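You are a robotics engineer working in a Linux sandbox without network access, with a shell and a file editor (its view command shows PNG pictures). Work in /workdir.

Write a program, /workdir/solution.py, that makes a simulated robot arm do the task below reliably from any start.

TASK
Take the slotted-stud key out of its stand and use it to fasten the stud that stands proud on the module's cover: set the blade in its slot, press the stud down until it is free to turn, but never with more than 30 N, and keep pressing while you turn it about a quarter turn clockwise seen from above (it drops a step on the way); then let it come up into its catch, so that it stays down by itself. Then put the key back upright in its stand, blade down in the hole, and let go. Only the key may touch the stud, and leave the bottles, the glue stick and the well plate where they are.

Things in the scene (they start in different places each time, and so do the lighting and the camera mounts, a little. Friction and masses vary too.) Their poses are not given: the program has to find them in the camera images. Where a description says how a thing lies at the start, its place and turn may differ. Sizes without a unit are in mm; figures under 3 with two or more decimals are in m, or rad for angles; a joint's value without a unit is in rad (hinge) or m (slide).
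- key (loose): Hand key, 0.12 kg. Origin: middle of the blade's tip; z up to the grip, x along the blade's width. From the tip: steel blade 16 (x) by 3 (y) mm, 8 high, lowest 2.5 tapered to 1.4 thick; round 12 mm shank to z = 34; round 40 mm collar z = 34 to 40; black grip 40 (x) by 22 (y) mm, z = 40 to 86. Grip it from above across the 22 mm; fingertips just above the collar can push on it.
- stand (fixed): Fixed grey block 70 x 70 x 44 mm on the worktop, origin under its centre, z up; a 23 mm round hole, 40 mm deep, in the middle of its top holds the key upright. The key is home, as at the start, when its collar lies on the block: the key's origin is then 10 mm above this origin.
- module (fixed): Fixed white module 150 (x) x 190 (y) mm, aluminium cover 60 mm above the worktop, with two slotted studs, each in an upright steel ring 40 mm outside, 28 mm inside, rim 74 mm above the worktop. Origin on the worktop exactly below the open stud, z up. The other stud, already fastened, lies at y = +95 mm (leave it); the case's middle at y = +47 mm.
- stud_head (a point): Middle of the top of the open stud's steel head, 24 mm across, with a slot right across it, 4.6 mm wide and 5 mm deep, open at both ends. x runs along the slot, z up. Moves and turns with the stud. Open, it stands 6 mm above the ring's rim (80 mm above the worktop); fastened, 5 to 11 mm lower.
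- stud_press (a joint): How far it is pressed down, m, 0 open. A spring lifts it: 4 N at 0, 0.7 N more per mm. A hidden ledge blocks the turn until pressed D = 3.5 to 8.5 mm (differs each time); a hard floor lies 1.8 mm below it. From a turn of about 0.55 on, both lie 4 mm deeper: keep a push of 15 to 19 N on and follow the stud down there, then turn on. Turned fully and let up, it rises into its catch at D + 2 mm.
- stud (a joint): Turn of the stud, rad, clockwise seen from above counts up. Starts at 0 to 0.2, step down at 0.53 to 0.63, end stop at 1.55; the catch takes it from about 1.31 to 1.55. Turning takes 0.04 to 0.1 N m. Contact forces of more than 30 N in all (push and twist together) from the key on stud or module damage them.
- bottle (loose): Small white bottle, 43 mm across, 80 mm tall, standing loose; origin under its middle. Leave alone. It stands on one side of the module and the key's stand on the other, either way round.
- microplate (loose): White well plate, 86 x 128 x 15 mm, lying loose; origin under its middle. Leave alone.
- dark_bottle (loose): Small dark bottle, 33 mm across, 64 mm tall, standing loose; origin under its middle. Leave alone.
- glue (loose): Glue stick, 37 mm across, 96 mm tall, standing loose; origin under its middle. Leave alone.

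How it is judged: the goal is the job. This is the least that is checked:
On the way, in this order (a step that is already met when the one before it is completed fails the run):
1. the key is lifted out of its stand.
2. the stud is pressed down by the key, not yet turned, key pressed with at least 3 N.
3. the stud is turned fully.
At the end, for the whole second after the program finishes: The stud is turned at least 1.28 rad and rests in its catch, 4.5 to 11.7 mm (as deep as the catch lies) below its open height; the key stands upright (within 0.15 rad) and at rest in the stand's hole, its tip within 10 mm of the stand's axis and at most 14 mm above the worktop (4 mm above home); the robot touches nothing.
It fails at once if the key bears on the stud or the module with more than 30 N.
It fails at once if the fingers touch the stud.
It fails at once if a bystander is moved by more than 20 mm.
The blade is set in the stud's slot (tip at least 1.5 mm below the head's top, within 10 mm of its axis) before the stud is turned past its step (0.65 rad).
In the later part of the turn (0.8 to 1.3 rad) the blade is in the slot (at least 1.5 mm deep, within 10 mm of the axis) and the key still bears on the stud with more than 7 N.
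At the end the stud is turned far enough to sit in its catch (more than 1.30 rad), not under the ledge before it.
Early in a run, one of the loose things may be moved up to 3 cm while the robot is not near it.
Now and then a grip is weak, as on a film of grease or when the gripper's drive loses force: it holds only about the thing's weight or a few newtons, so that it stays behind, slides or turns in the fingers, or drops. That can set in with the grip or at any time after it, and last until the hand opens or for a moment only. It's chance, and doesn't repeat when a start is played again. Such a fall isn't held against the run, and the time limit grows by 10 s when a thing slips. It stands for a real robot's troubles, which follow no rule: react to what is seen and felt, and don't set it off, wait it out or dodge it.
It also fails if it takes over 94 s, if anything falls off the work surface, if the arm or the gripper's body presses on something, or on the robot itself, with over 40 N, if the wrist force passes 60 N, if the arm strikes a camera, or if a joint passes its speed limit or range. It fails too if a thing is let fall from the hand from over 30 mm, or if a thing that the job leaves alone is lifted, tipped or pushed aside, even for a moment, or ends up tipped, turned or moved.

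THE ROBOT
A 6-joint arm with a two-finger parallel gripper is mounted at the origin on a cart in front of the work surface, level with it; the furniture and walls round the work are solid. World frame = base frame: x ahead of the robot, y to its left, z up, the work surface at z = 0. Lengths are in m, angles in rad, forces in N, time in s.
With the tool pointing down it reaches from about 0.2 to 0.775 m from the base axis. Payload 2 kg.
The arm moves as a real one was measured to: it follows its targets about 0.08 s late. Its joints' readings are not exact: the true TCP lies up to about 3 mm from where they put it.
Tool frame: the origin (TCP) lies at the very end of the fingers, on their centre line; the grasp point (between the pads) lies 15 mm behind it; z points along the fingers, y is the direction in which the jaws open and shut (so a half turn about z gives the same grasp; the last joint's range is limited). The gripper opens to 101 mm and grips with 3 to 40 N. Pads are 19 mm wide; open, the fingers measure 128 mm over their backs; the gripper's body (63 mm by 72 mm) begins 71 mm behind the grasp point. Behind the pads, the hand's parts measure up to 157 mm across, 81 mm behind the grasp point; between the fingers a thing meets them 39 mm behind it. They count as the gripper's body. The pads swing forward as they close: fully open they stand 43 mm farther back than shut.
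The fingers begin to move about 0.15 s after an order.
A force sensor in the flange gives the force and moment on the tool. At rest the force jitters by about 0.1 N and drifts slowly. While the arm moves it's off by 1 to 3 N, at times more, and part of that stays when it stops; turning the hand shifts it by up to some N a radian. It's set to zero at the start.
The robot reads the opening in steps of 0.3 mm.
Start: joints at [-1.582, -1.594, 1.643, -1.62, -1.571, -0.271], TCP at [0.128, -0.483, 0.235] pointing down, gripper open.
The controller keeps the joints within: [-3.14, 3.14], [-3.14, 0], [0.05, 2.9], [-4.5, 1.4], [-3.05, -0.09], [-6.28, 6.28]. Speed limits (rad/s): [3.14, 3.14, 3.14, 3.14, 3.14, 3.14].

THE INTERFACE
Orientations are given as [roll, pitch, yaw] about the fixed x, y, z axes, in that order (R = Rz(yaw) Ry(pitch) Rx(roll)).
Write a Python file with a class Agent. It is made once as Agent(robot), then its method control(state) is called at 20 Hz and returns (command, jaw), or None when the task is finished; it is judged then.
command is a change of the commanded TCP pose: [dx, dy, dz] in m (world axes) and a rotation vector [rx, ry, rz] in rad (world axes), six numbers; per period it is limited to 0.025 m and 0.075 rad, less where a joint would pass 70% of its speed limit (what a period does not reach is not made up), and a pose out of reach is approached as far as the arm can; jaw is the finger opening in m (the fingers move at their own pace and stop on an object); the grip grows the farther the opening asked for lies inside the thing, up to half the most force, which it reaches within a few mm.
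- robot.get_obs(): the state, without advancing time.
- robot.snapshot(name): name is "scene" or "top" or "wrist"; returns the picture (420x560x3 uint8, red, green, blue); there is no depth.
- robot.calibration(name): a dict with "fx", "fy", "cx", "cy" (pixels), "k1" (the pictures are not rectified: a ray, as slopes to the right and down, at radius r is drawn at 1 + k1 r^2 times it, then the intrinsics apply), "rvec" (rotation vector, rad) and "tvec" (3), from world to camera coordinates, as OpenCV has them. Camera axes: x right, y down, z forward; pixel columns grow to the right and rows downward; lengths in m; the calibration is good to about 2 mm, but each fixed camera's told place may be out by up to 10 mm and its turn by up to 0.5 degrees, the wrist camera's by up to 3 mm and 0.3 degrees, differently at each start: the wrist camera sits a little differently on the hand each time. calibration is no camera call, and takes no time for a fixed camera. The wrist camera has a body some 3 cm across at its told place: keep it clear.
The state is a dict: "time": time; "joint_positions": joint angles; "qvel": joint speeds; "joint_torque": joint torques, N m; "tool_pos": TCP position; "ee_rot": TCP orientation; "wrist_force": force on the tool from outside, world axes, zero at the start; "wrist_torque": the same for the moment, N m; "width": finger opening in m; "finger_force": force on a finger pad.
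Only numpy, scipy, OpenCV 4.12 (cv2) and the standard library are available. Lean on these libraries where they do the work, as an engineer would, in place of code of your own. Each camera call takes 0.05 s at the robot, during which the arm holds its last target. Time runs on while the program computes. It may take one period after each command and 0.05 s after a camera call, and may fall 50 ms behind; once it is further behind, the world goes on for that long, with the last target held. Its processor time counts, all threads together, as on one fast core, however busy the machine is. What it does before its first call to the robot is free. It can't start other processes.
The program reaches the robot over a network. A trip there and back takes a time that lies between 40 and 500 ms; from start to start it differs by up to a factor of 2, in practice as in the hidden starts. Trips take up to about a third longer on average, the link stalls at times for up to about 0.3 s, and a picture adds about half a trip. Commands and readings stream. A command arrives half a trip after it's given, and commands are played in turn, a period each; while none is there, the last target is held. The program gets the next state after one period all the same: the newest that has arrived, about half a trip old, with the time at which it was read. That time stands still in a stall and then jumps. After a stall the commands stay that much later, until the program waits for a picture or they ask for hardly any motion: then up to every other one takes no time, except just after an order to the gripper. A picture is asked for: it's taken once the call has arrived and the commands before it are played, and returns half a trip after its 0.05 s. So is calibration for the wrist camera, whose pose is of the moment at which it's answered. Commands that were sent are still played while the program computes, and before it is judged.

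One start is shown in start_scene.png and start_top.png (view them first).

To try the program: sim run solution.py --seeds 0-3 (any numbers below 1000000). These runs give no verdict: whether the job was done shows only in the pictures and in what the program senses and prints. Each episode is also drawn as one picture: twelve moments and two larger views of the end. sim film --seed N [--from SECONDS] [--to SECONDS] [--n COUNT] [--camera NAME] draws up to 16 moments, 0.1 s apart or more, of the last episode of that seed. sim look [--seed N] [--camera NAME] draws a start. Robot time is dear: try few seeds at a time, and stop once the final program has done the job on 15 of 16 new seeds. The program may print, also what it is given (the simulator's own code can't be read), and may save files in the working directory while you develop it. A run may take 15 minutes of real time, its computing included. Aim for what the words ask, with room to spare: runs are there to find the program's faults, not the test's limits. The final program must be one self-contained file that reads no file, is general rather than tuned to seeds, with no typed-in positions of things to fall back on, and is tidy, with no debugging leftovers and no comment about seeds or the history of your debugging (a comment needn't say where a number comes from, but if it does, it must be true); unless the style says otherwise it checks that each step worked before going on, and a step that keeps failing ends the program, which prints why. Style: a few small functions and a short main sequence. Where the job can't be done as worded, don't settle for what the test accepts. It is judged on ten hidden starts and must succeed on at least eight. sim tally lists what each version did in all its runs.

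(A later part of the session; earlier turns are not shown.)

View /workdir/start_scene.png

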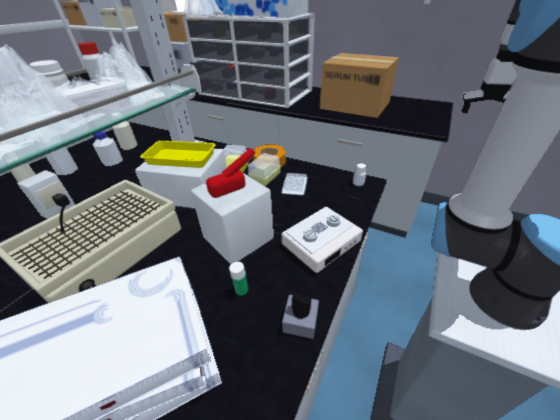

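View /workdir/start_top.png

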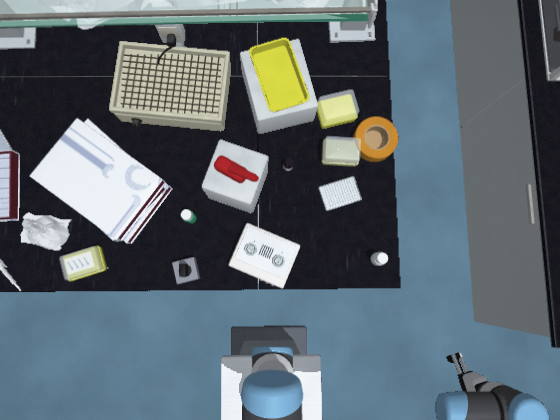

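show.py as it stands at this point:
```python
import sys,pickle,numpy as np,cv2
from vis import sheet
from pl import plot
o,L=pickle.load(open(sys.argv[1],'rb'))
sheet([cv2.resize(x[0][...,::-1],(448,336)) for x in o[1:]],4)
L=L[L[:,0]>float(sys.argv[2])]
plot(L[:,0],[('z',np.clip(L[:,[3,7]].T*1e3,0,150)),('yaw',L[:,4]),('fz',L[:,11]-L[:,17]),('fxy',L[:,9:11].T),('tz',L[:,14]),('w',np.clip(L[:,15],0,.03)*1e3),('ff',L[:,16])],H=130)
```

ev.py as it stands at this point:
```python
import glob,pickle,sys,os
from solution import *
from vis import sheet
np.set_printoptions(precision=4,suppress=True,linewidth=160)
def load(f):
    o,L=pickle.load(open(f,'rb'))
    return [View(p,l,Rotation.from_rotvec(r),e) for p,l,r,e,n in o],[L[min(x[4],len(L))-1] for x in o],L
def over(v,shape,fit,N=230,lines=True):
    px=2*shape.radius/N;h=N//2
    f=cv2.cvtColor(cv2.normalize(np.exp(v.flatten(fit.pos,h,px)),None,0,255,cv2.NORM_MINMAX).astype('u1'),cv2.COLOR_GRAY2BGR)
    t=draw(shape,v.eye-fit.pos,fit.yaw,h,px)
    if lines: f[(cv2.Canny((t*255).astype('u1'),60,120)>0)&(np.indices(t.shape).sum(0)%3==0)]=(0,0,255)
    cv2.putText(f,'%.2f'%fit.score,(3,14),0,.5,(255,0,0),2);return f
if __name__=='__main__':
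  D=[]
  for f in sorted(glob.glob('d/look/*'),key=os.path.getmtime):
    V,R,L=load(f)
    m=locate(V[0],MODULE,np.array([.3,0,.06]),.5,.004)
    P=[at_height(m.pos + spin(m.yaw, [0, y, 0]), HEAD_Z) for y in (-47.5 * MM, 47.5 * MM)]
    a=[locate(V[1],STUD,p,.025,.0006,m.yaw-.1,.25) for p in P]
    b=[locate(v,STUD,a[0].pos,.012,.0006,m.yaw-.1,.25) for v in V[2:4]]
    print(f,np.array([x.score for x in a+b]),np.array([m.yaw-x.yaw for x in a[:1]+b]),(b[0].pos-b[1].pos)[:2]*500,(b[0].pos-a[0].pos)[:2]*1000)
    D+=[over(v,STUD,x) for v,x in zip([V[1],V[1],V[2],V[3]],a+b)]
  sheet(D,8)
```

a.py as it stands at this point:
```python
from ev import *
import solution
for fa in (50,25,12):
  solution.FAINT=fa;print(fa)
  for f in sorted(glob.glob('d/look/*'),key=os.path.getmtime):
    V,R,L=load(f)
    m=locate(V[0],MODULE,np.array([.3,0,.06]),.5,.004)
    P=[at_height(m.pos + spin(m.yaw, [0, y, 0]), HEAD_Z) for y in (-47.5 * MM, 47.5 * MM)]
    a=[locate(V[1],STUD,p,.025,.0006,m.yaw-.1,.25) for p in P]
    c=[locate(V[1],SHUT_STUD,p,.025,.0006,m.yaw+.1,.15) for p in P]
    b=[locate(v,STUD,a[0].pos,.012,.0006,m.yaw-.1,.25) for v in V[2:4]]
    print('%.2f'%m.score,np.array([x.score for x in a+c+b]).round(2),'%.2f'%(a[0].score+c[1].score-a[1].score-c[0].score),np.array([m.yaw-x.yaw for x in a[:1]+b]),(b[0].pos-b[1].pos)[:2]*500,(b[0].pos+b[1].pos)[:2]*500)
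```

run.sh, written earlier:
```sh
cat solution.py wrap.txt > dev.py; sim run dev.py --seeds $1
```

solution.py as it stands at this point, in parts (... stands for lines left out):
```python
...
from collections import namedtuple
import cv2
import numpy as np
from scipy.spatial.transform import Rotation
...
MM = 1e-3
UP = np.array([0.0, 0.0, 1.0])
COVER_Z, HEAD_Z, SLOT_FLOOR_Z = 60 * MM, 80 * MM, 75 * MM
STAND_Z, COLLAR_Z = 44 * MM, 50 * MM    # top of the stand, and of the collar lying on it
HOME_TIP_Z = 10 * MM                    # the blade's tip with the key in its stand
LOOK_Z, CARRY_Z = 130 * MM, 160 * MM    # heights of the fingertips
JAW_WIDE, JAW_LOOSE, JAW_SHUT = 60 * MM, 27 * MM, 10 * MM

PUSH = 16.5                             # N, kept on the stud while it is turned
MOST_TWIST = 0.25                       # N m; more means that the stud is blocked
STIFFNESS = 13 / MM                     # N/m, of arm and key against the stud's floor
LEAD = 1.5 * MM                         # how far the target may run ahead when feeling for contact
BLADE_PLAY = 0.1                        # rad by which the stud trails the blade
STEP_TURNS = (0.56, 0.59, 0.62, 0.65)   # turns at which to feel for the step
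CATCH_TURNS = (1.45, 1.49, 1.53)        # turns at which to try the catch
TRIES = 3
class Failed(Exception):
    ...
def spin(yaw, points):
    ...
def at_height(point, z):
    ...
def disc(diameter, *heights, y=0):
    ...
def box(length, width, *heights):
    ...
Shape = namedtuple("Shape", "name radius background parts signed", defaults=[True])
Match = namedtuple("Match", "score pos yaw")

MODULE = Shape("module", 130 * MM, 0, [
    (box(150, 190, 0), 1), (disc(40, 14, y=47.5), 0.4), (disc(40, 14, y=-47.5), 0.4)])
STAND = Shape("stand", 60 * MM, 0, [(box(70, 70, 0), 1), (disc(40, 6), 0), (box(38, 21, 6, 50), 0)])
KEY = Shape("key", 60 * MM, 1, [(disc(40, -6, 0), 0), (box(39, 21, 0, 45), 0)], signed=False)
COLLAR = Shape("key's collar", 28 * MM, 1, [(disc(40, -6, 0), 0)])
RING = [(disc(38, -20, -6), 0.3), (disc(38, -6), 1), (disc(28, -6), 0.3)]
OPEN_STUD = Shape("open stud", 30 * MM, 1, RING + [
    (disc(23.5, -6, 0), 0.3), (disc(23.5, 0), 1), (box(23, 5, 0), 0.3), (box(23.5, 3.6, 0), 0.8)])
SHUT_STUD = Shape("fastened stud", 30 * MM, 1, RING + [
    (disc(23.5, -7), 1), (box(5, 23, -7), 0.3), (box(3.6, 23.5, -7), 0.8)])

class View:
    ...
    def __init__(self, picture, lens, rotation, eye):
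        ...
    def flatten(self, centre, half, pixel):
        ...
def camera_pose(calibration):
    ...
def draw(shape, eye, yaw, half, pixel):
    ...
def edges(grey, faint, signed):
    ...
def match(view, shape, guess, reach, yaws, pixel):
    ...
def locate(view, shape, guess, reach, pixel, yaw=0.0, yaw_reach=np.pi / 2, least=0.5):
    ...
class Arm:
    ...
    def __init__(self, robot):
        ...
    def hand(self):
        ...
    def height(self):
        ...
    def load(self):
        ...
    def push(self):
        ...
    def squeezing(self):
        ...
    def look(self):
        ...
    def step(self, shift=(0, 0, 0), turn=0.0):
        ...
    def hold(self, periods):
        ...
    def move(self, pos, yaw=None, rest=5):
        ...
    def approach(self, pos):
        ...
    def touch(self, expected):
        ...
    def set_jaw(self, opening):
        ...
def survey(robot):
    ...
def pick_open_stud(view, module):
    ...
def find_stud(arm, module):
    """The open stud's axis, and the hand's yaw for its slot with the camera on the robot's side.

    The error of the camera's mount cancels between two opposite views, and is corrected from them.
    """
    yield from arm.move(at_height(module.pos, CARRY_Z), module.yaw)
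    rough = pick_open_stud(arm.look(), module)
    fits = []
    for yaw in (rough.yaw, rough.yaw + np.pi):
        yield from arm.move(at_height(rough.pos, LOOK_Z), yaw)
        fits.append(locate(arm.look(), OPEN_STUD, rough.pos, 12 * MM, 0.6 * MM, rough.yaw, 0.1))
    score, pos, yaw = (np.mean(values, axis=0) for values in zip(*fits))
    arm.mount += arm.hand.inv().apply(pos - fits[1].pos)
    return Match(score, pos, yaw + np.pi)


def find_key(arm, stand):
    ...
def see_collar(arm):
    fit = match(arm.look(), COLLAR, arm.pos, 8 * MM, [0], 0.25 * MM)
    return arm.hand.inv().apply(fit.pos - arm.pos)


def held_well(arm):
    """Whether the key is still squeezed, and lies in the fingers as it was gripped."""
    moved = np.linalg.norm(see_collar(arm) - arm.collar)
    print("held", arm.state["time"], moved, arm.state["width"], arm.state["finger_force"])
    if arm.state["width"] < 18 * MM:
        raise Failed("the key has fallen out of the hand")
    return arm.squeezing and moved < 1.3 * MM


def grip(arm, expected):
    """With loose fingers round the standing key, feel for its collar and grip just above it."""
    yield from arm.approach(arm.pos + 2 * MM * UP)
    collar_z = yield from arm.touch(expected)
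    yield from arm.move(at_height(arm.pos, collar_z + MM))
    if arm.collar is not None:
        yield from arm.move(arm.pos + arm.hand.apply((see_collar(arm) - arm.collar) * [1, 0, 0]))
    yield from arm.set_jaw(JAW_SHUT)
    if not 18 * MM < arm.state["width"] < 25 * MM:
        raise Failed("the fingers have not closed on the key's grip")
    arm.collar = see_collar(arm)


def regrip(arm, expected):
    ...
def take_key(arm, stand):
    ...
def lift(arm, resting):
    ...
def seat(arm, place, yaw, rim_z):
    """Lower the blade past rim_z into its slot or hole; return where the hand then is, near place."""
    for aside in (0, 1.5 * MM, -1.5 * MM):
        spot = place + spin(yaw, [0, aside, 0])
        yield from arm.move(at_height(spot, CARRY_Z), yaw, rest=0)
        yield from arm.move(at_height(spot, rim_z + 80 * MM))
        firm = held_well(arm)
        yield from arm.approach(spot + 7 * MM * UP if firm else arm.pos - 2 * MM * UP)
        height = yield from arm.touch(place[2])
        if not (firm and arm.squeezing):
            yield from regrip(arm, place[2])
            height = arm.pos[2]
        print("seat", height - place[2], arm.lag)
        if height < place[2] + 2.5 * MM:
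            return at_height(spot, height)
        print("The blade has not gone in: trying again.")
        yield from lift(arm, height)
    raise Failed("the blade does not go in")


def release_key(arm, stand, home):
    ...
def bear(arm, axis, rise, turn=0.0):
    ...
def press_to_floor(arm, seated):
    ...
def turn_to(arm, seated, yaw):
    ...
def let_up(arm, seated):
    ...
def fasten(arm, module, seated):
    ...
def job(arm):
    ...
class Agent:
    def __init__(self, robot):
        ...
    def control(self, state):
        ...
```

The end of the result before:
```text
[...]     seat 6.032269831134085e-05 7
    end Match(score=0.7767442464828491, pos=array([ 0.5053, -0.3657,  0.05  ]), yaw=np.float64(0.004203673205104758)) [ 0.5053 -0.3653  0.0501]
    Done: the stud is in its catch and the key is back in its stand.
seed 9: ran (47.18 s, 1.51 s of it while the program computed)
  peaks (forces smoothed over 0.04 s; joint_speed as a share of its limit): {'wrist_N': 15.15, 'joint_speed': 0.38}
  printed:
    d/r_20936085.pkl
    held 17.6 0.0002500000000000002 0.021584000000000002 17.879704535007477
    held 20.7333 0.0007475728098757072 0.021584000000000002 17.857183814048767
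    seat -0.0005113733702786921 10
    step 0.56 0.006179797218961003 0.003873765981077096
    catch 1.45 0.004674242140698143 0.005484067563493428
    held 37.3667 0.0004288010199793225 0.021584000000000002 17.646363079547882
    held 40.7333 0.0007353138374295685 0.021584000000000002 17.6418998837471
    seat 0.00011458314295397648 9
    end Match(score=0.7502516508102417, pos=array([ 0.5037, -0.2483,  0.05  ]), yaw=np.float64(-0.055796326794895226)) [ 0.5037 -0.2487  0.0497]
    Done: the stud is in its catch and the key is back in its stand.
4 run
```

```bash
cd /workdir; python show.py d/r_20936151.pkl 12; mv m.png m5.png; mv p.png p5.png; python show.py d/r_20936093.pkl 12
```

View /workdir/m5.png

View /workdir/p5.png

View /workdir/p.png

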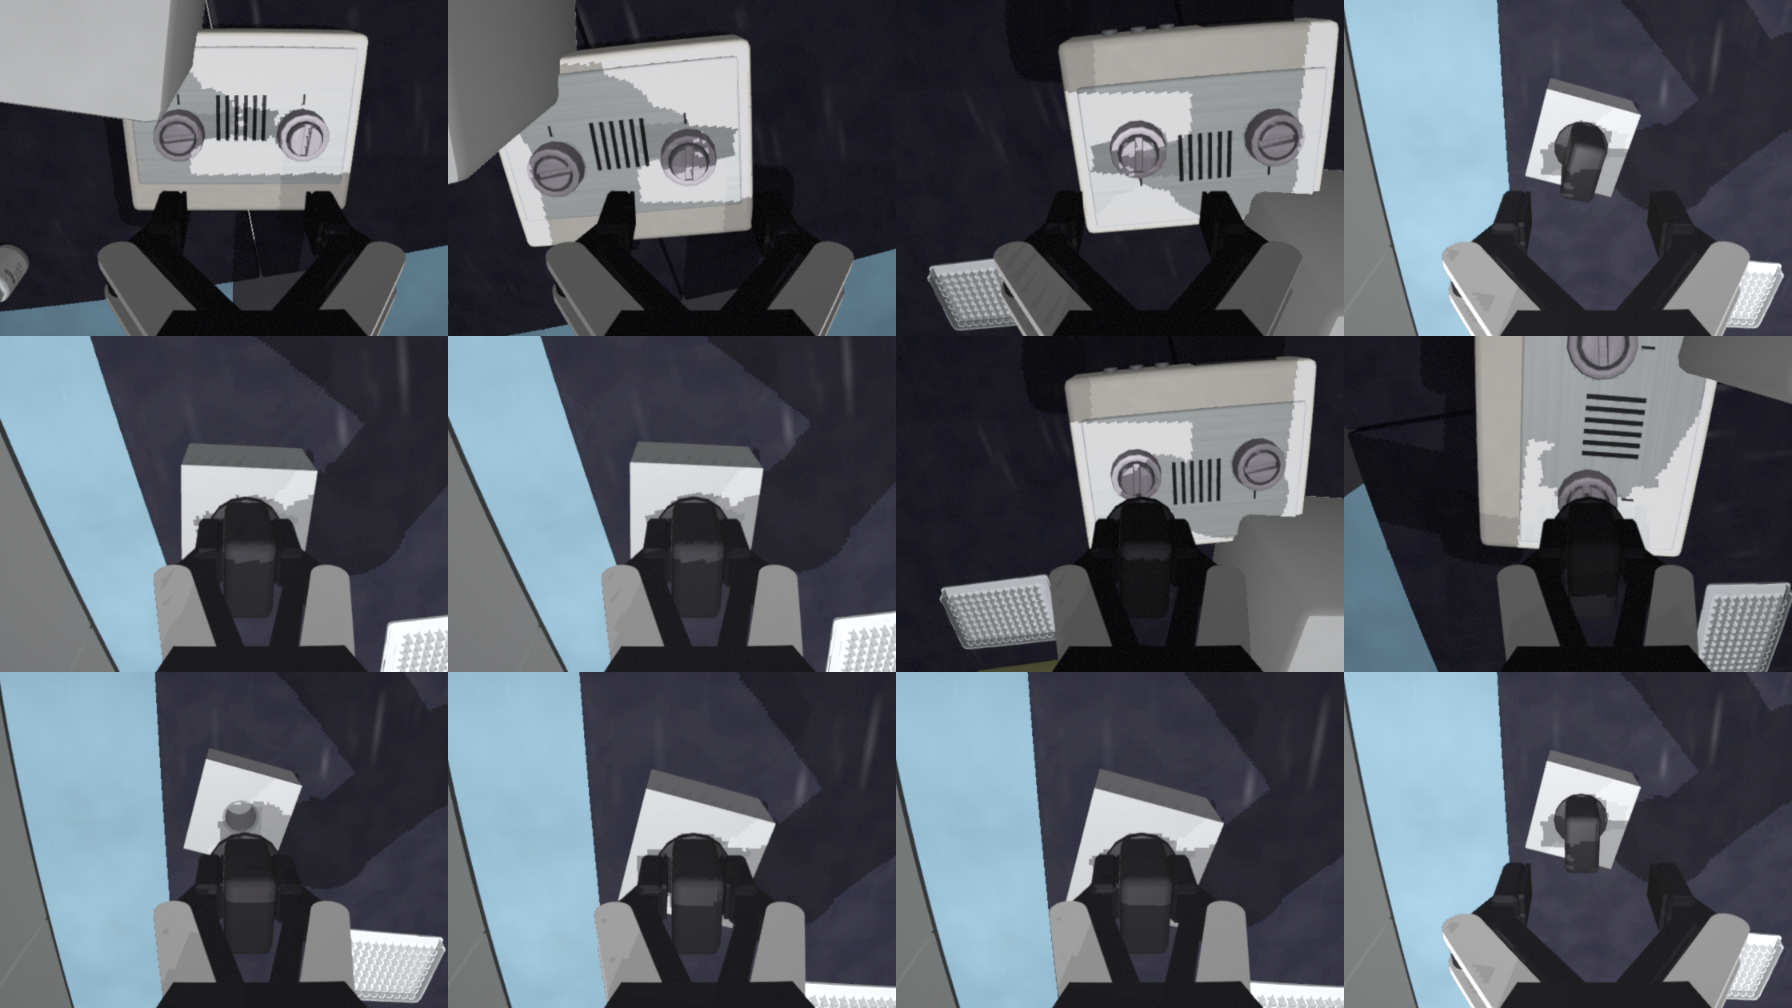

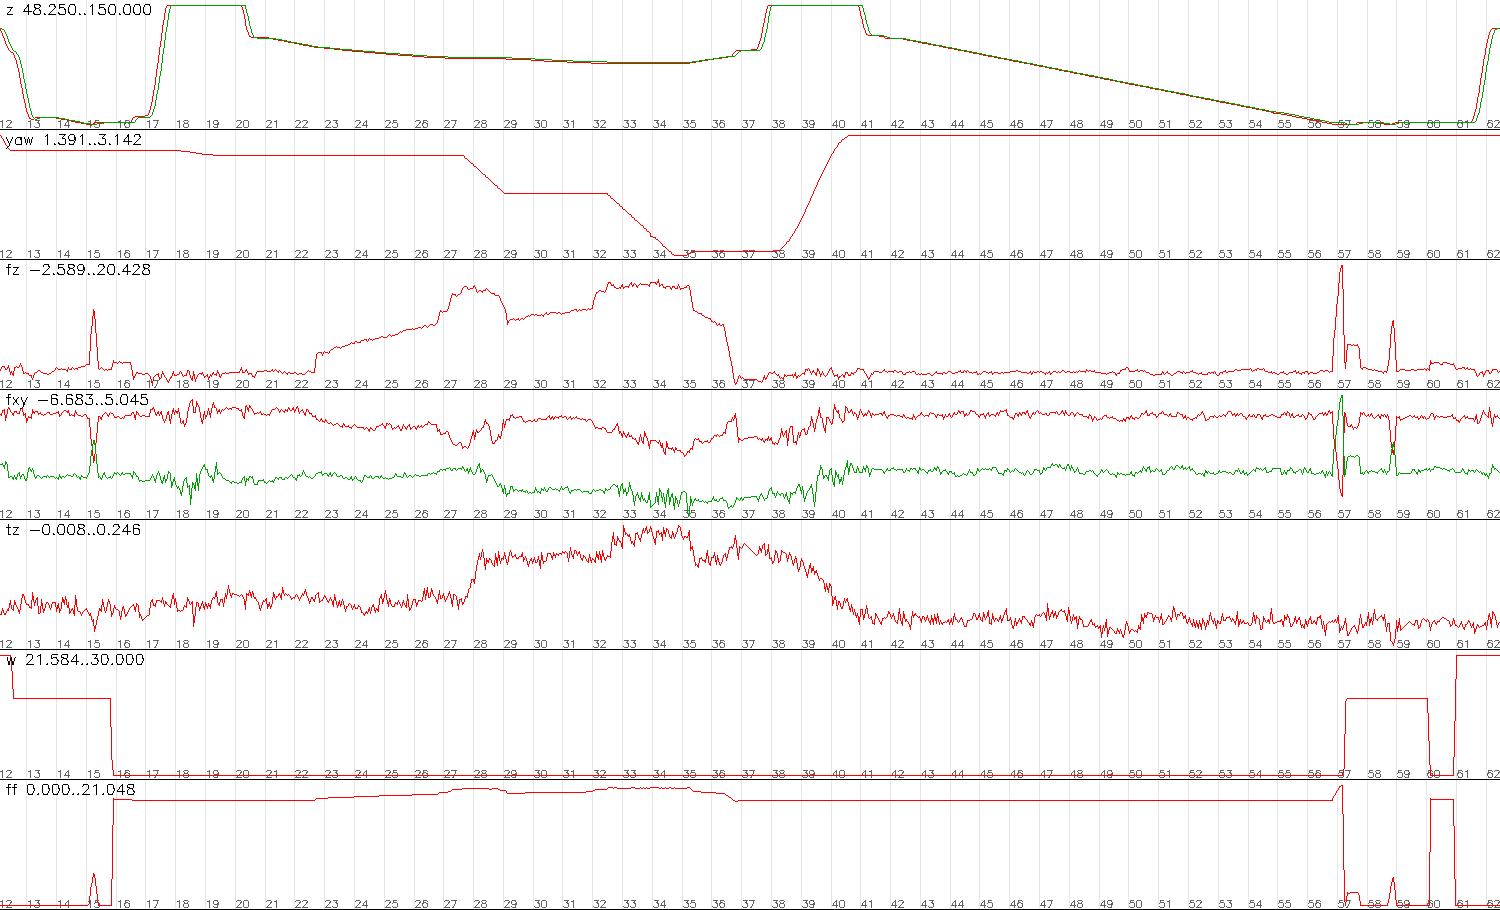

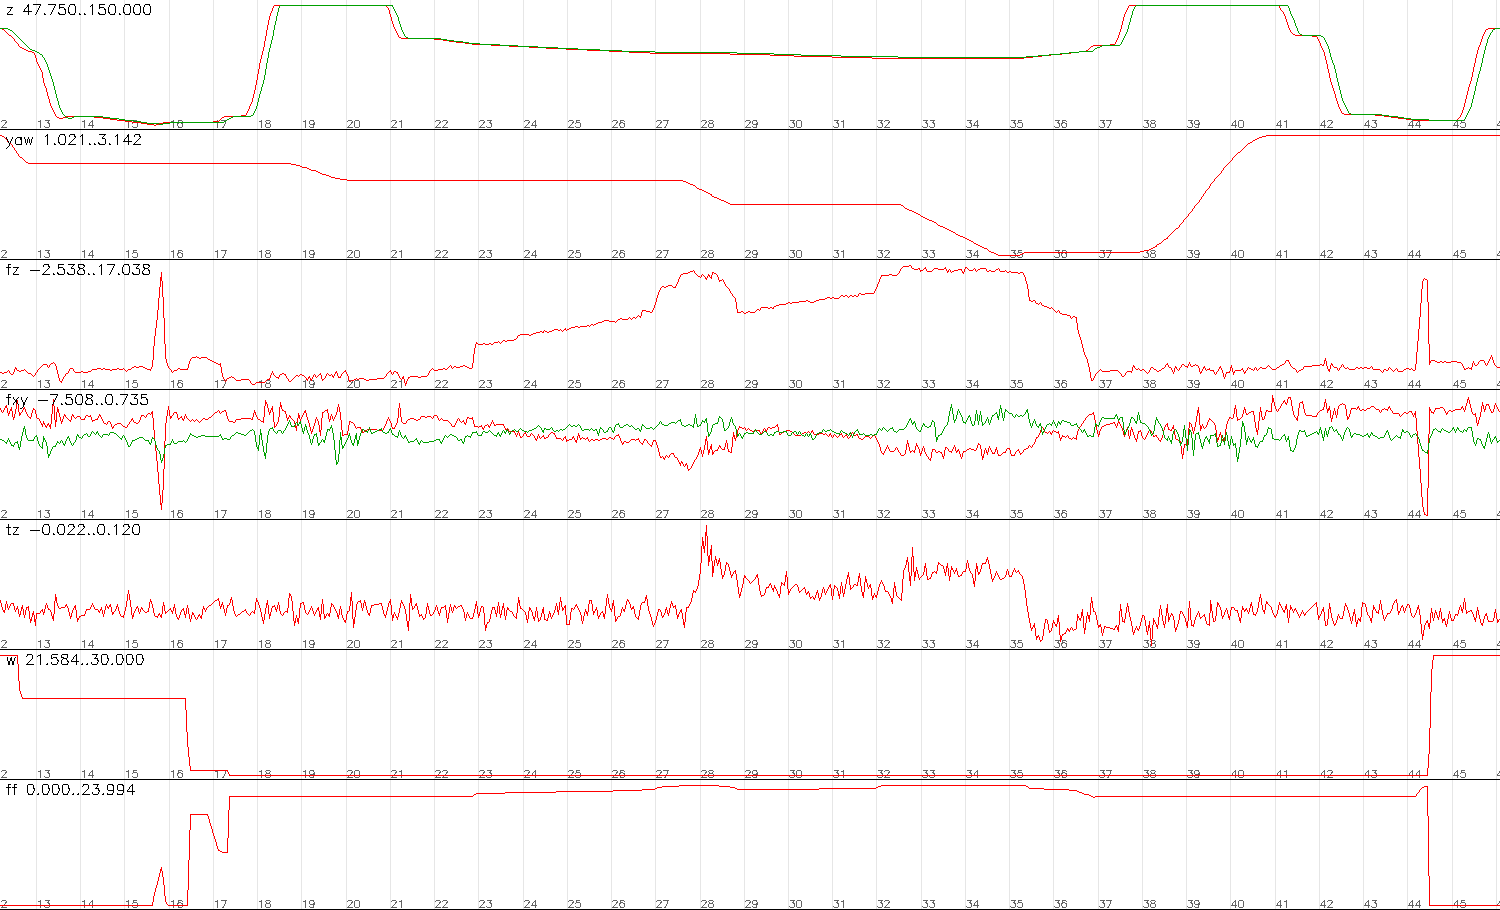

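```bash
cd /workdir; cat > a.py <<'E'
from ev import *
D=[]
for rad in (13,16):
 C=Shape("c",rad*MM,1,[(disc(40,-6,0)-[.018,0,0],0)])
 for f in sorted(glob.glob('d/r_*')):
    V,R,L=load(f);out=[]
    for v,r in list(zip(V,R))[5:-1]:
        pos,yaw=r[1:4],r[4]
        g=pos+spin(yaw,[.018,0,0])
        b=match(v,C,g,5*MM,[yaw],.2*MM);out.append('%.2f %5.1f %5.1f'%(b.score,*(spin(-yaw,b.pos-g)[:2]*1e3)))
        if rad==16:D.append(over(v,C,b,160))
    print(' | '.join(out))
sheet(D,8)
E
python a.py
```

View /workdir/m.png

```text
0.99  -1.8  -0.0 | 0.99  -1.8  -0.0 | 0.98  -2.0  -0.3 | 0.97  -2.0  -0.4 | 0.98  -2.0  -0.4
0.99  -1.4  -0.3 | 0.99  -0.4  -0.0 | 0.99  -0.6  -0.0 | 0.98  -0.6  -0.1 | 0.99  -0.6  -0.2
0.98  -1.6  -0.7 | 0.99  -1.4  -0.5 | 0.99  -1.5  -0.2 | 0.97  -1.5  -0.6 | 0.98  -1.6  -0.4
0.98  -1.6  -0.2 | 0.98  -1.4  -0.1 | 0.98  -1.6  -0.3 | 0.97  -1.6  -0.2 | 0.98  -1.4   0.0 | 0.99  -1.6   0.0 | 0.99  -1.4   0.0
0.98  -2.0  -0.3 | 0.98  -1.8  -0.2 | 0.98  -2.0  -0.3 | 0.97  -2.0  -0.4 | 0.98  -2.0  -0.2
0.99  -1.2  -0.2 | 0.99  -0.6  -0.1 | 0.99  -0.6  -0.0 | 0.98  -0.6  -0.1 | 0.99  -0.6  -0.2
0.98  -1.6  -0.4 | 0.99  -1.4  -0.5 | 0.99  -1.5  -0.2 | 0.95  -1.2  -0.7 | 0.95  -1.4  -0.6
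0.94  -1.4  -0.1 | 0.95  -1.1   0.2 | 0.92  -1.6   0.4 | 0.97  -1.6  -0.2 | 0.98  -1.4   0.0 | 0.98  -1.6   0.0 | 0.99  -1.4   0.0
```

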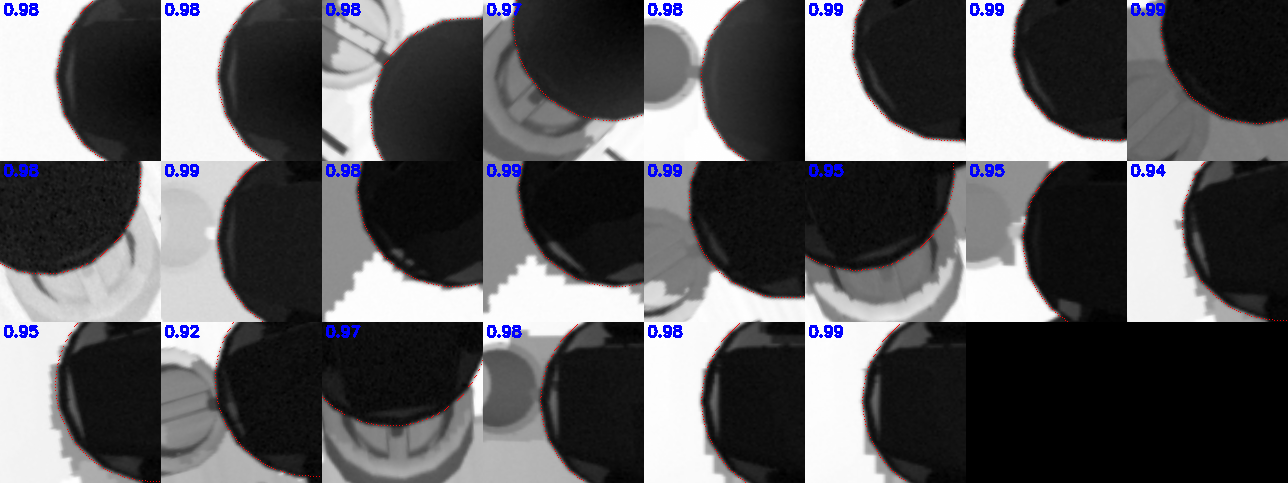

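```bash
cd /workdir; python - <<'E'
s=open('solution.py').read()
def rep(a,b):
    global s
    assert a in s,a
    s=s.replace(a,b)
rep('''COLLAR = Shape("key's collar", 28 * MM, 1, [(disc(40, -6, 0), 0)])''','''COLLAR_FRONT = np.array([18 * MM, 0, 0])    # the part of a held key's collar that faces the camera
COLLAR = Shape("key's collar", 13 * MM, 1, [(disc(40, -6, 0) - COLLAR_FRONT, 0)])''')
rep('''    fit = match(arm.look(), COLLAR, arm.pos, 8 * MM, [0], 0.25 * MM)
    return arm.hand.inv().apply(fit.pos - arm.pos)
''','''    """Where the collar is seen, in the hand's axes; None if it is not at the fingertips."""
    front = arm.pos + arm.hand.apply(COLLAR_FRONT)
    fit = match(arm.look(), COLLAR, front, 7 * MM, [arm.yaw], 0.2 * MM)
    return arm.hand.inv().apply(fit.pos - front) if fit.score > 0.75 else None
''')
rep('''    moved = np.linalg.norm(see_collar(arm) - arm.collar)
    print("held", arm.state["time"], moved,''','''    collar = see_collar(arm)
    print("held", arm.state["time"], collar is not None and (collar - arm.collar)[:2]*1e3,''')
rep("return arm.squeezing and moved < 1.3 * MM","return arm.squeezing and collar is not None and np.linalg.norm(collar - arm.collar) < MM")
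rep('''    if arm.collar is not None:
        yield from arm.move(arm.pos + arm.hand.apply((see_collar(arm) - arm.collar) * [1, 0, 0]))
''','''    if arm.collar is not None and (collar := see_collar(arm)) is not None:
        yield from arm.move(arm.pos + arm.hand.apply((collar - arm.collar) * [1, 0, 0]))
''')
rep('''    if not 18 * MM < arm.state["width"] < 25 * MM:
        raise Failed("the fingers have not closed on the key's grip")
    arm.collar = see_collar(arm)
''','''    arm.collar = see_collar(arm)
    if arm.collar is None or not 18 * MM < arm.state["width"] < 25 * MM:
        raise Failed("the fingers have not closed on the key's grip")
''')
rep("place[2] + 2.5 * MM","place[2] + 3.2 * MM")
rep("MOST_TWIST = 0.25 ","MOST_TWIST = 0.35 ")
open('solution.py','w').write(s)
E
rm d/r_*; sh run.sh 10-17 | grep -v drawn
```

```text
seed 10: ran (52.58 s, 1.61 s of it while the program computed)
  peaks (forces smoothed over 0.04 s; joint_speed as a share of its limit): {'wrist_N': 14.85, 'joint_speed': 0.39}
  printed:
    d/r_21058317.pkl
    held 16.15 [ 2.0277 -0.2202] 0.021868000000000002 2.993548661470413
    The key has slipped: gripping it anew.
    held 21.6417 [0. 0.] 0.021584000000000002 18.007204234600067
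    held 24.4083 [-0.2062 -0.4325] 0.021584000000000002 18.012504279613495
    seat -0.0007213376509458691 8
    step 0.56 0.009150910802253984 0.003921660404794511
    catch 1.45 0.004661018458377547 0.008512040541346105
    held 42.1083 [-0.3056 -0.0616] 0.021584000000000002 18.070467710494995
    held 46.1583 [ 0.0487 -0.0907] 0.021584000000000002 18.07654470205307
    seat 9.813241649592186e-05 9
    end Match(score=0.7785685062408447, pos=array([ 0.4937, -0.3303,  0.05  ]), yaw=np.float64(0.004203673205104758)) [ 0.4937 -0.3303  0.0499]
    Done: the stud is in its catch and the key is back in its stand.
seed 11: ran (50.98 s, 1.62 s of it while the program computed)
  peaks (forces smoothed over 0.04 s; joint_speed as a share of its limit): {'wrist_N': 17.4, 'joint_speed': 0.38}
  printed:
    d/r_21058310.pkl
    held 16.95 [ 0.0513 -0.1933] 0.021868000000000002 17.739464342594147
    held 20.25 [-0.2038  0.281 ] 0.021868000000000002 17.73986667394638
    seat -0.0009349221451104284 9
    step 0.56 0.010648815047678936 0.003909146372314765
    catch 1.45 0.004798565139144256 0.009883567256031373
    held 40.0083 [-0.1168  0.0896] 0.021584000000000002 17.872203290462494
    held 44.4083 [ 0.0045 -0.0345] 0.021584000000000002 17.837892472743988
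    seat 0.00011653377574803725 9
    end Match(score=0.7703778147697449, pos=array([0.591 , 0.2417, 0.05  ]), yaw=np.float64(-0.025796326794895214)) [0.591  0.2417 0.0501]
    Done: the stud is in its catch and the key is back in its stand.
seed 12: ran (50.31 s, 1.68 s of it while the program computed)
  peaks (forces smoothed over 0.04 s; joint_speed as a share of its limit): {'wrist_N': 15.75, 'joint_speed': 0.38}
  printed:
    d/r_21058265.pkl
    held 17.4667 [ 0.101  -0.1726] 0.021584000000000002 18.018549978733063
    held 20.7833 [-0.2259 -0.1151] 0.021584000000000002 18.03643047809601
    seat -0.0003285654954544026 8
    step 0.56 0.01053222865678155 0.004012919009907023
    catch 1.45 0.004677561660901039 0.009905507224870783
    held 39.75 [-0.2046 -0.064 ] 0.021584000000000002 17.821256518363953
    held 44.0 [-0.0319  0.0416] 0.021584000000000002 17.792235910892487
    seat 7.182269857688994e-05 8
    end Match(score=0.794075608253479, pos=array([0.4837, 0.325 , 0.05  ]), yaw=np.float64(0.004203673205104758)) [0.484  0.325  0.0498]
    Done: the stud is in its catch and the key is back in its stand.
seed 13: ran (47.17 s, 1.48 s of it while the program computed)
  peaks (forces smoothed over 0.04 s; joint_speed as a share of its limit): {'wrist_N': 18.67, 'joint_speed': 0.38}
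  printed:
    d/r_21058512.pkl
    held 17.8917 [0. 0.] 0.021584000000000002 18.229676485061646
    held 20.8333 [-0.2042 -0.2179] 0.021584000000000002 18.223857879638672
    seat -0.0007001475738951934 9
    step 0.56 0.006734567519378315 0.003935855843598471
    catch 1.45 0.004647331124177423 0.006123198029871657
    held 37.3833 [-0.1664 -0.1578] 0.021584000000000002 17.63773262500763
    held 40.6167 [-0.2409 -0.2045] 0.021584000000000002 17.639610171318054
    seat 6.506216630102618e-05 9
    end Match(score=0.7705024480819702, pos=array([0.4913, 0.2083, 0.05  ]), yaw=np.float64(-0.010796326794895228)) [0.491  0.2083 0.0496]
    Done: the stud is in its catch and the key is back in its stand.
seed 14: ran (46.86 s, 1.39 s of it while the program computed)
  peaks (forces smoothed over 0.04 s; joint_speed as a share of its limit): {'wrist_N': 17.65, 'joint_speed': 0.42}
  printed:
    d/r_21111947.pkl
    held 17.1333 [0.064  0.1895] 0.021584000000000002 18.236315846443176
    held 20.15 [-0.0359 -0.2417] 0.021584000000000002 18.238529562950134
    seat -0.00024995838915974067 9
    step 0.56 0.006281164948324827 0.003907371199630749
    catch 1.45 0.004634981999600177 0.005677863556298152
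    held 36.2833 [-0.2307  0.0134] 0.021584000000000002 18.238235414028168
    held 40.325 [0.1693 0.0134] 0.021584000000000002 18.238316774368286
    seat 5.8138823373722615e-05 9
    end Match(score=0.6952188014984131, pos=array([ 0.421 , -0.3547,  0.05  ]), yaw=np.float64(-0.08079632679489532)) [ 0.421  -0.355   0.0496]
    Done: the stud is in its catch and the key is back in its stand.
seed 15: ran (45.97 s, 1.55 s of it while the program computed)
  peaks (forces smoothed over 0.04 s; joint_speed as a share of its limit): {'wrist_N': 22.75, 'joint_speed': 0.4}
  printed:
    d/r_21115872.pkl
    held 17.3583 [0. 0.] 0.021868000000000002 17.379047870635986
    held 19.9833 [-0.2094 -0.0164] 0.021868000000000002 17.398864924907684
    seat 0.0003223974807383678 8
    step 0.56 0.007419202493557292 0.0038784695971873784
    catch 1.45 0.0046475058079763765 0.006732840143465882
    held 35.9917 [-0.1601  0.0902] 0.021584000000000002 17.671402394771576
    held 39.35 [-0.1655  0.0506] 0.021584000000000002 17.654632329940796
    seat 0.00011815226636667508 9
    end Match(score=0.7579492330551147, pos=array([ 0.4117, -0.237 ,  0.05  ]), yaw=np.float64(0.01920367320510477)) [ 0.412  -0.237   0.0493]
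    Done: the stud is in its catch and the key is back in its stand.
seed 16: ran (47.12 s, 1.53 s of it while the program computed)
  peaks (forces smoothed over 0.04 s; joint_speed as a share of its limit): {'wrist_N': 16.18, 'joint_speed': 0.38}
  printed:
    d/r_21117033.pkl
    held 17.2333 [0. 0.] 0.021584000000000002 18.265238106250763
    held 20.6667 [-0.297   0.0316] 0.021584000000000002 18.255473971366882
    seat -0.0005620608226230839 8
    step 0.56 0.006742330861140983 0.0039053206261689677
    catch 1.45 0.004712391756530404 0.006106301445377299
    held 36.275 [-0.0665  0.1843] 0.021584000000000002 17.753721177577972
    held 40.4917 [-0.0824  0.3289] 0.021584000000000002 17.7909654378891
    seat 0.0001060505050710786 9
    end Match(score=0.7033984065055847, pos=array([0.515, 0.348, 0.05 ]), yaw=np.float64(0.039203673205104955)) [0.516  0.348  0.0501]
    Done: the stud is in its catch and the key is back in its stand.
seed 17: ran (49.88 s, 1.56 s of it while the program computed)
  peaks (forces smoothed over 0.04 s; joint_speed as a share of its limit): {'wrist_N': 16.29, 'joint_speed': 0.4}
  printed:
    d/r_21122866.pkl
    held 16.7083 [0. 0.] 0.022152 17.113058916293085
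    held 19.5167 [-0.1991 -0.2025] 0.022152 17.124585302663036
    seat -0.00048438490659907796 8
    step 0.56 0.010446804872982135 0.003980375535512268
    catch 1.45 0.004685551298680507 0.009780441291661252
    held 38.925 [0.0211 0.16  ] 0.021584000000000002 17.676641643047333
    held 43.2583 [ 0.0104 -0.1044] 0.021584000000000002 17.642785012722015
    seat 0.00015777704552581706 9
    end Match(score=0.7841629385948181, pos=array([ 0.5033, -0.2893,  0.05  ]), yaw=np.float64(0.01920367320510477)) [ 0.5037 -0.2893  0.0498]
    Done: the stud is in its catch and the key is back in its stand.
8 run
```

```bash
cd /workdir; cat > f.py <<'E'
import glob,pickle,numpy as np,sys
for f in sorted(glob.glob('d/r_*')):
    o,L=pickle.load(open(f,'rb'))
    p=L[:,11]-L[:,17]
    on=np.where((p>3)&(L[:,7]>.09)&(L[:,7]<.12)&(L[:,15]<.024)&(L[:,0]>18))[0]
    on=on[np.convolve(np.diff(on,prepend=0)==1,np.ones(5),'same')>3];a,b=on[0],on[-1]
    yaw=np.unwrap(L[:,8]);k=lambda c:L[:,c]-np.interp(yaw,[yaw[b+8],yaw[a]],[L[b+6:b+16,c].mean(),L[a-14:a-4,c].mean()])
    sm=lambda x:np.convolve(x,np.ones(3)/3,'same')[a:b]
    tz=sm(k(14));lat=np.hypot(sm(k(9)),sm(k(10)));pz=sm(k(11));turn=np.abs(np.gradient(yaw))[a:b]>.01
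    late=turn&(yaw[a]-yaw[a:b]>.7)&(pz>0)&(np.gradient(yaw)[a:b]<0)
    print(f,'push max %.1f late %.1f..%.1f tz max %.3f med %.3f lat %.1f sum %.1f  other peak %.1f'%(pz.max(),pz[late].min(),pz[late].max(),tz.max(),np.median(tz[late]),lat.max(),(pz+np.abs(tz)/.008).max(),np.r_[p[:a],p[b:]].max()))
E
python f.py; mkdir -p d/old; mv d/r_* d/old
cat > inj.txt <<'E'

_B2=Agent
class Agent(_B2):
    def __init__(s,r):
        super().__init__(r); s.q=[]; s.weak=False; s.done=False; s.n=0
    def control(s,st):
        a=s.arm
        if MODE=='lag':
            s.q.append(st); st=s.q[max(0,len(s.q)-10)]
        c=super().control(st)
        if c is None: return None
        cmd,jaw=c
        if MODE=='turn' and not s.done and a.push>14 and cmd[5]<-.015 and a.pos[2]<.115:
            s.n+=1
            if s.n==40: s.weak=s.done=True; print('inject',st['time'])
        if MODE=='air' and not s.done and jaw<.02 and a.pos[2]>.159:
            s.n+=1
            if s.n==1: print('inject',st['time'])
            if s.n<=NAIR: jaw=.0222
            else: s.done=True
        if jaw>.025: s.weak=False
        if s.weak: jaw=.0217
        return cmd,jaw
E
mk(){ cat solution.py wrap.txt inj.txt > t_$1.py; echo "MODE='$1';NAIR=3" >> t_$1.py; }
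for m in lag turn air miss; do mk $m; done
sed -i 's/return Match(score, pos, yaw + np.pi)/return Match(score, pos+spin(yaw,[0,.0027,0]), yaw + np.pi)/' t_miss.py
i=20; for m in lag turn air miss; do sim run t_$m.py --seeds $i > o_$m.txt 2>&1; i=$((i+1)); done; tail -n 40 o_*.txt
```

```text
d/r_21058265.pkl push max 18.1 late 16.5..18.1 tz max 0.059 med 0.045 lat 2.3 sum 25.1  other peak 11.9
d/r_21058310.pkl push max 18.4 late 16.8..18.4 tz max 0.059 med 0.046 lat 2.3 sum 25.4  other peak 16.9
d/r_21058317.pkl push max 17.3 late 15.1..17.0 tz max 0.074 med 0.053 lat 2.7 sum 25.7  other peak 12.0
d/r_21058512.pkl push max 17.5 late 16.0..17.5 tz max 0.062 med 0.050 lat 3.1 sum 25.0  other peak 17.9
d/r_21111947.pkl push max 18.5 late 16.6..18.2 tz max 0.084 med 0.048 lat 3.5 sum 26.1  other peak 17.6
d/r_21115872.pkl push max 17.1 late 15.7..17.1 tz max 0.073 med 0.054 lat 2.1 sum 25.1  other peak 21.6
d/r_21117033.pkl push max 17.7 late 16.3..17.7 tz max 0.091 med 0.056 lat 3.2 sum 28.4  other peak 11.1
d/r_21122866.pkl push max 18.0 late 16.9..18.0 tz max 0.073 med 0.045 lat 1.9 sum 26.8  other peak 15.2
==> o_air.txt <==
seed 22: ran (49.64 s, 1.52 s of it while the program computed)
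  peaks (forces smoothed over 0.04 s; joint_speed as a share of its limit): {'wrist_N': 20.25, 'joint_speed': 0.39}
  printed:
    d/r_21360139.pkl
    held 18.15 [ 0.1782 -0.0907] 0.021868000000000002 17.252048548562016
    inject 19.0667
    held 21.7167 [ 0.0564 -0.0333] 0.021868000000000002 19.78080689259741
    seat 0.0003344576046134945 10
    step 0.56 0.006745269421435232 0.0040919468991430785
    catch 1.45 0.004756223673954285 0.006194026755804868
    held 39.0417 [0.2253 0.3295] 0.021584000000000002 17.81093806028366
    held 43.0333 [0.2981 0.009 ] 0.021584000000000002 17.834525406360626
    seat 5.214851008421978e-05 10
    end Match(score=0.80116868019104, pos=array([0.4047, 0.3063, 0.05  ]), yaw=np.float64(-0.04079632679489523)) [0.405  0.3063 0.0494]
    Done: the stud is in its catch and the key is back in its stand.
seed 22 drawn, picture: /workdir/pics/film_30_22.png
1 run

==> o_lag.txt <==
seed 20: ran (60.2 s, 1.3 s of it while the program computed)
  peaks (forces smoothed over 0.04 s; joint_speed as a share of its limit): {'wrist_N': 30.02, 'joint_speed': 0.41}
  printed:
    d/r_21233456.pkl
    held 18.2083 [0. 0.] 0.021868000000000002 17.134848833084106
    held 20.8667 [-0.264  -0.2048] 0.021868000000000002 17.305733263492584
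    seat 0.00024282597547911622 17
    step 0.56 0.007175856015175133 0.0038826643404269306
    catch 1.45 0.004727226906344917 0.006454467653649626
    held 46.9333 [-0.2214  0.0009] 0.021584000000000002 17.709758886647588
    held 50.8 [-0.0671 -0.0281] 0.021584000000000002 17.836194336650806
    seat 4.8976992804913855e-05 18
    end Match(score=0.7901527285575867, pos=array([ 0.4517, -0.21  ,  0.05  ]), yaw=np.float64(0.039203673205104955)) [ 0.4517 -0.21    0.0494]
    Done: the stud is in its catch and the key is back in its stand.
seed 20 drawn, picture: /workdir/pics/film_28_20.png
1 run

==> o_miss.txt <==
seed 23: ran (49.46 s, 1.51 s of it while the program computed)
  peaks (forces smoothed over 0.04 s; joint_speed as a share of its limit): {'wrist_N': 21.78, 'joint_speed': 0.41}
  printed:
    d/r_21420365.pkl
    held 16.9583 [ 0.1318 -0.2503] 0.021584000000000002 18.16118896007538
    held 19.65 [-0.0071 -0.0434] 0.021584000000000002 18.156347572803497
    seat 0.004515224802373388 8
    The blade has not gone in: trying again.
    held 21.95 [ 0.0259 -0.3243] 0.021584000000000002 18.159719109535217
    held 23.2583 [-0.0071 -0.0434] 0.021584000000000002 18.161604702472687
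    seat -0.00024884020395168904 8
    step 0.56 0.0062385890916332315 0.003941781308566497
    catch 1.45 0.00466275786150136 0.005803132586183021
    held 38.3417 [-0.3731 -0.0927] 0.021584000000000002 17.960913036949933
    held 42.6917 [-0.2126 -0.083 ] 0.021584000000000002 17.964245849289
    seat -5.2536872777828036e-05 9
    end Match(score=0.7702255845069885, pos=array([ 0.4667, -0.3157,  0.05  ]), yaw=np.float64(-0.015796326794895135)) [ 0.4667 -0.3157  0.0498]
    Done: the stud is in its catch and the key is back in its stand.
seed 23 drawn, picture: /workdir/pics/film_31_23.png
1 run

==> o_turn.txt <==
seed 21: ran (50.98 s, 1.51 s of it while the program computed)
  peaks (forces smoothed over 0.04 s; joint_speed as a share of its limit): {'wrist_N': 15.6, 'joint_speed': 0.41}
  printed:
    d/r_21300154.pkl
    held 16.7917 [-0.0238  0.1986] 0.021584000000000002 18.3304426074028
    held 19.8333 [-0.157   0.0993] 0.021584000000000002 18.3461594581604
    seat -0.0003970785851449554 9
    step 0.56 0.00873130399448227 0.003956129714922055
    inject 34.1333
    The grip has gone weak: closing the fingers anew.
    catch 1.45 0.004568868112323335 0.008560031256740666
    held 40.0417 [-0.277   0.0333] 0.021584000000000002 18.44557728343716
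    held 44.3417 [-0.389   0.0155] 0.021584000000000002 18.419196426425515
    seat -0.00013405829195554247 10
    end Match(score=0.8003337383270264, pos=array([ 0.529 , -0.3127,  0.05  ]), yaw=np.float64(-0.025796326794895214)) [ 0.5287 -0.313   0.05  ]
    Done: the stud is in its catch and the key is back in its stand.
seed 21 drawn, picture: /workdir/pics/film_29_21.png
1 run
```

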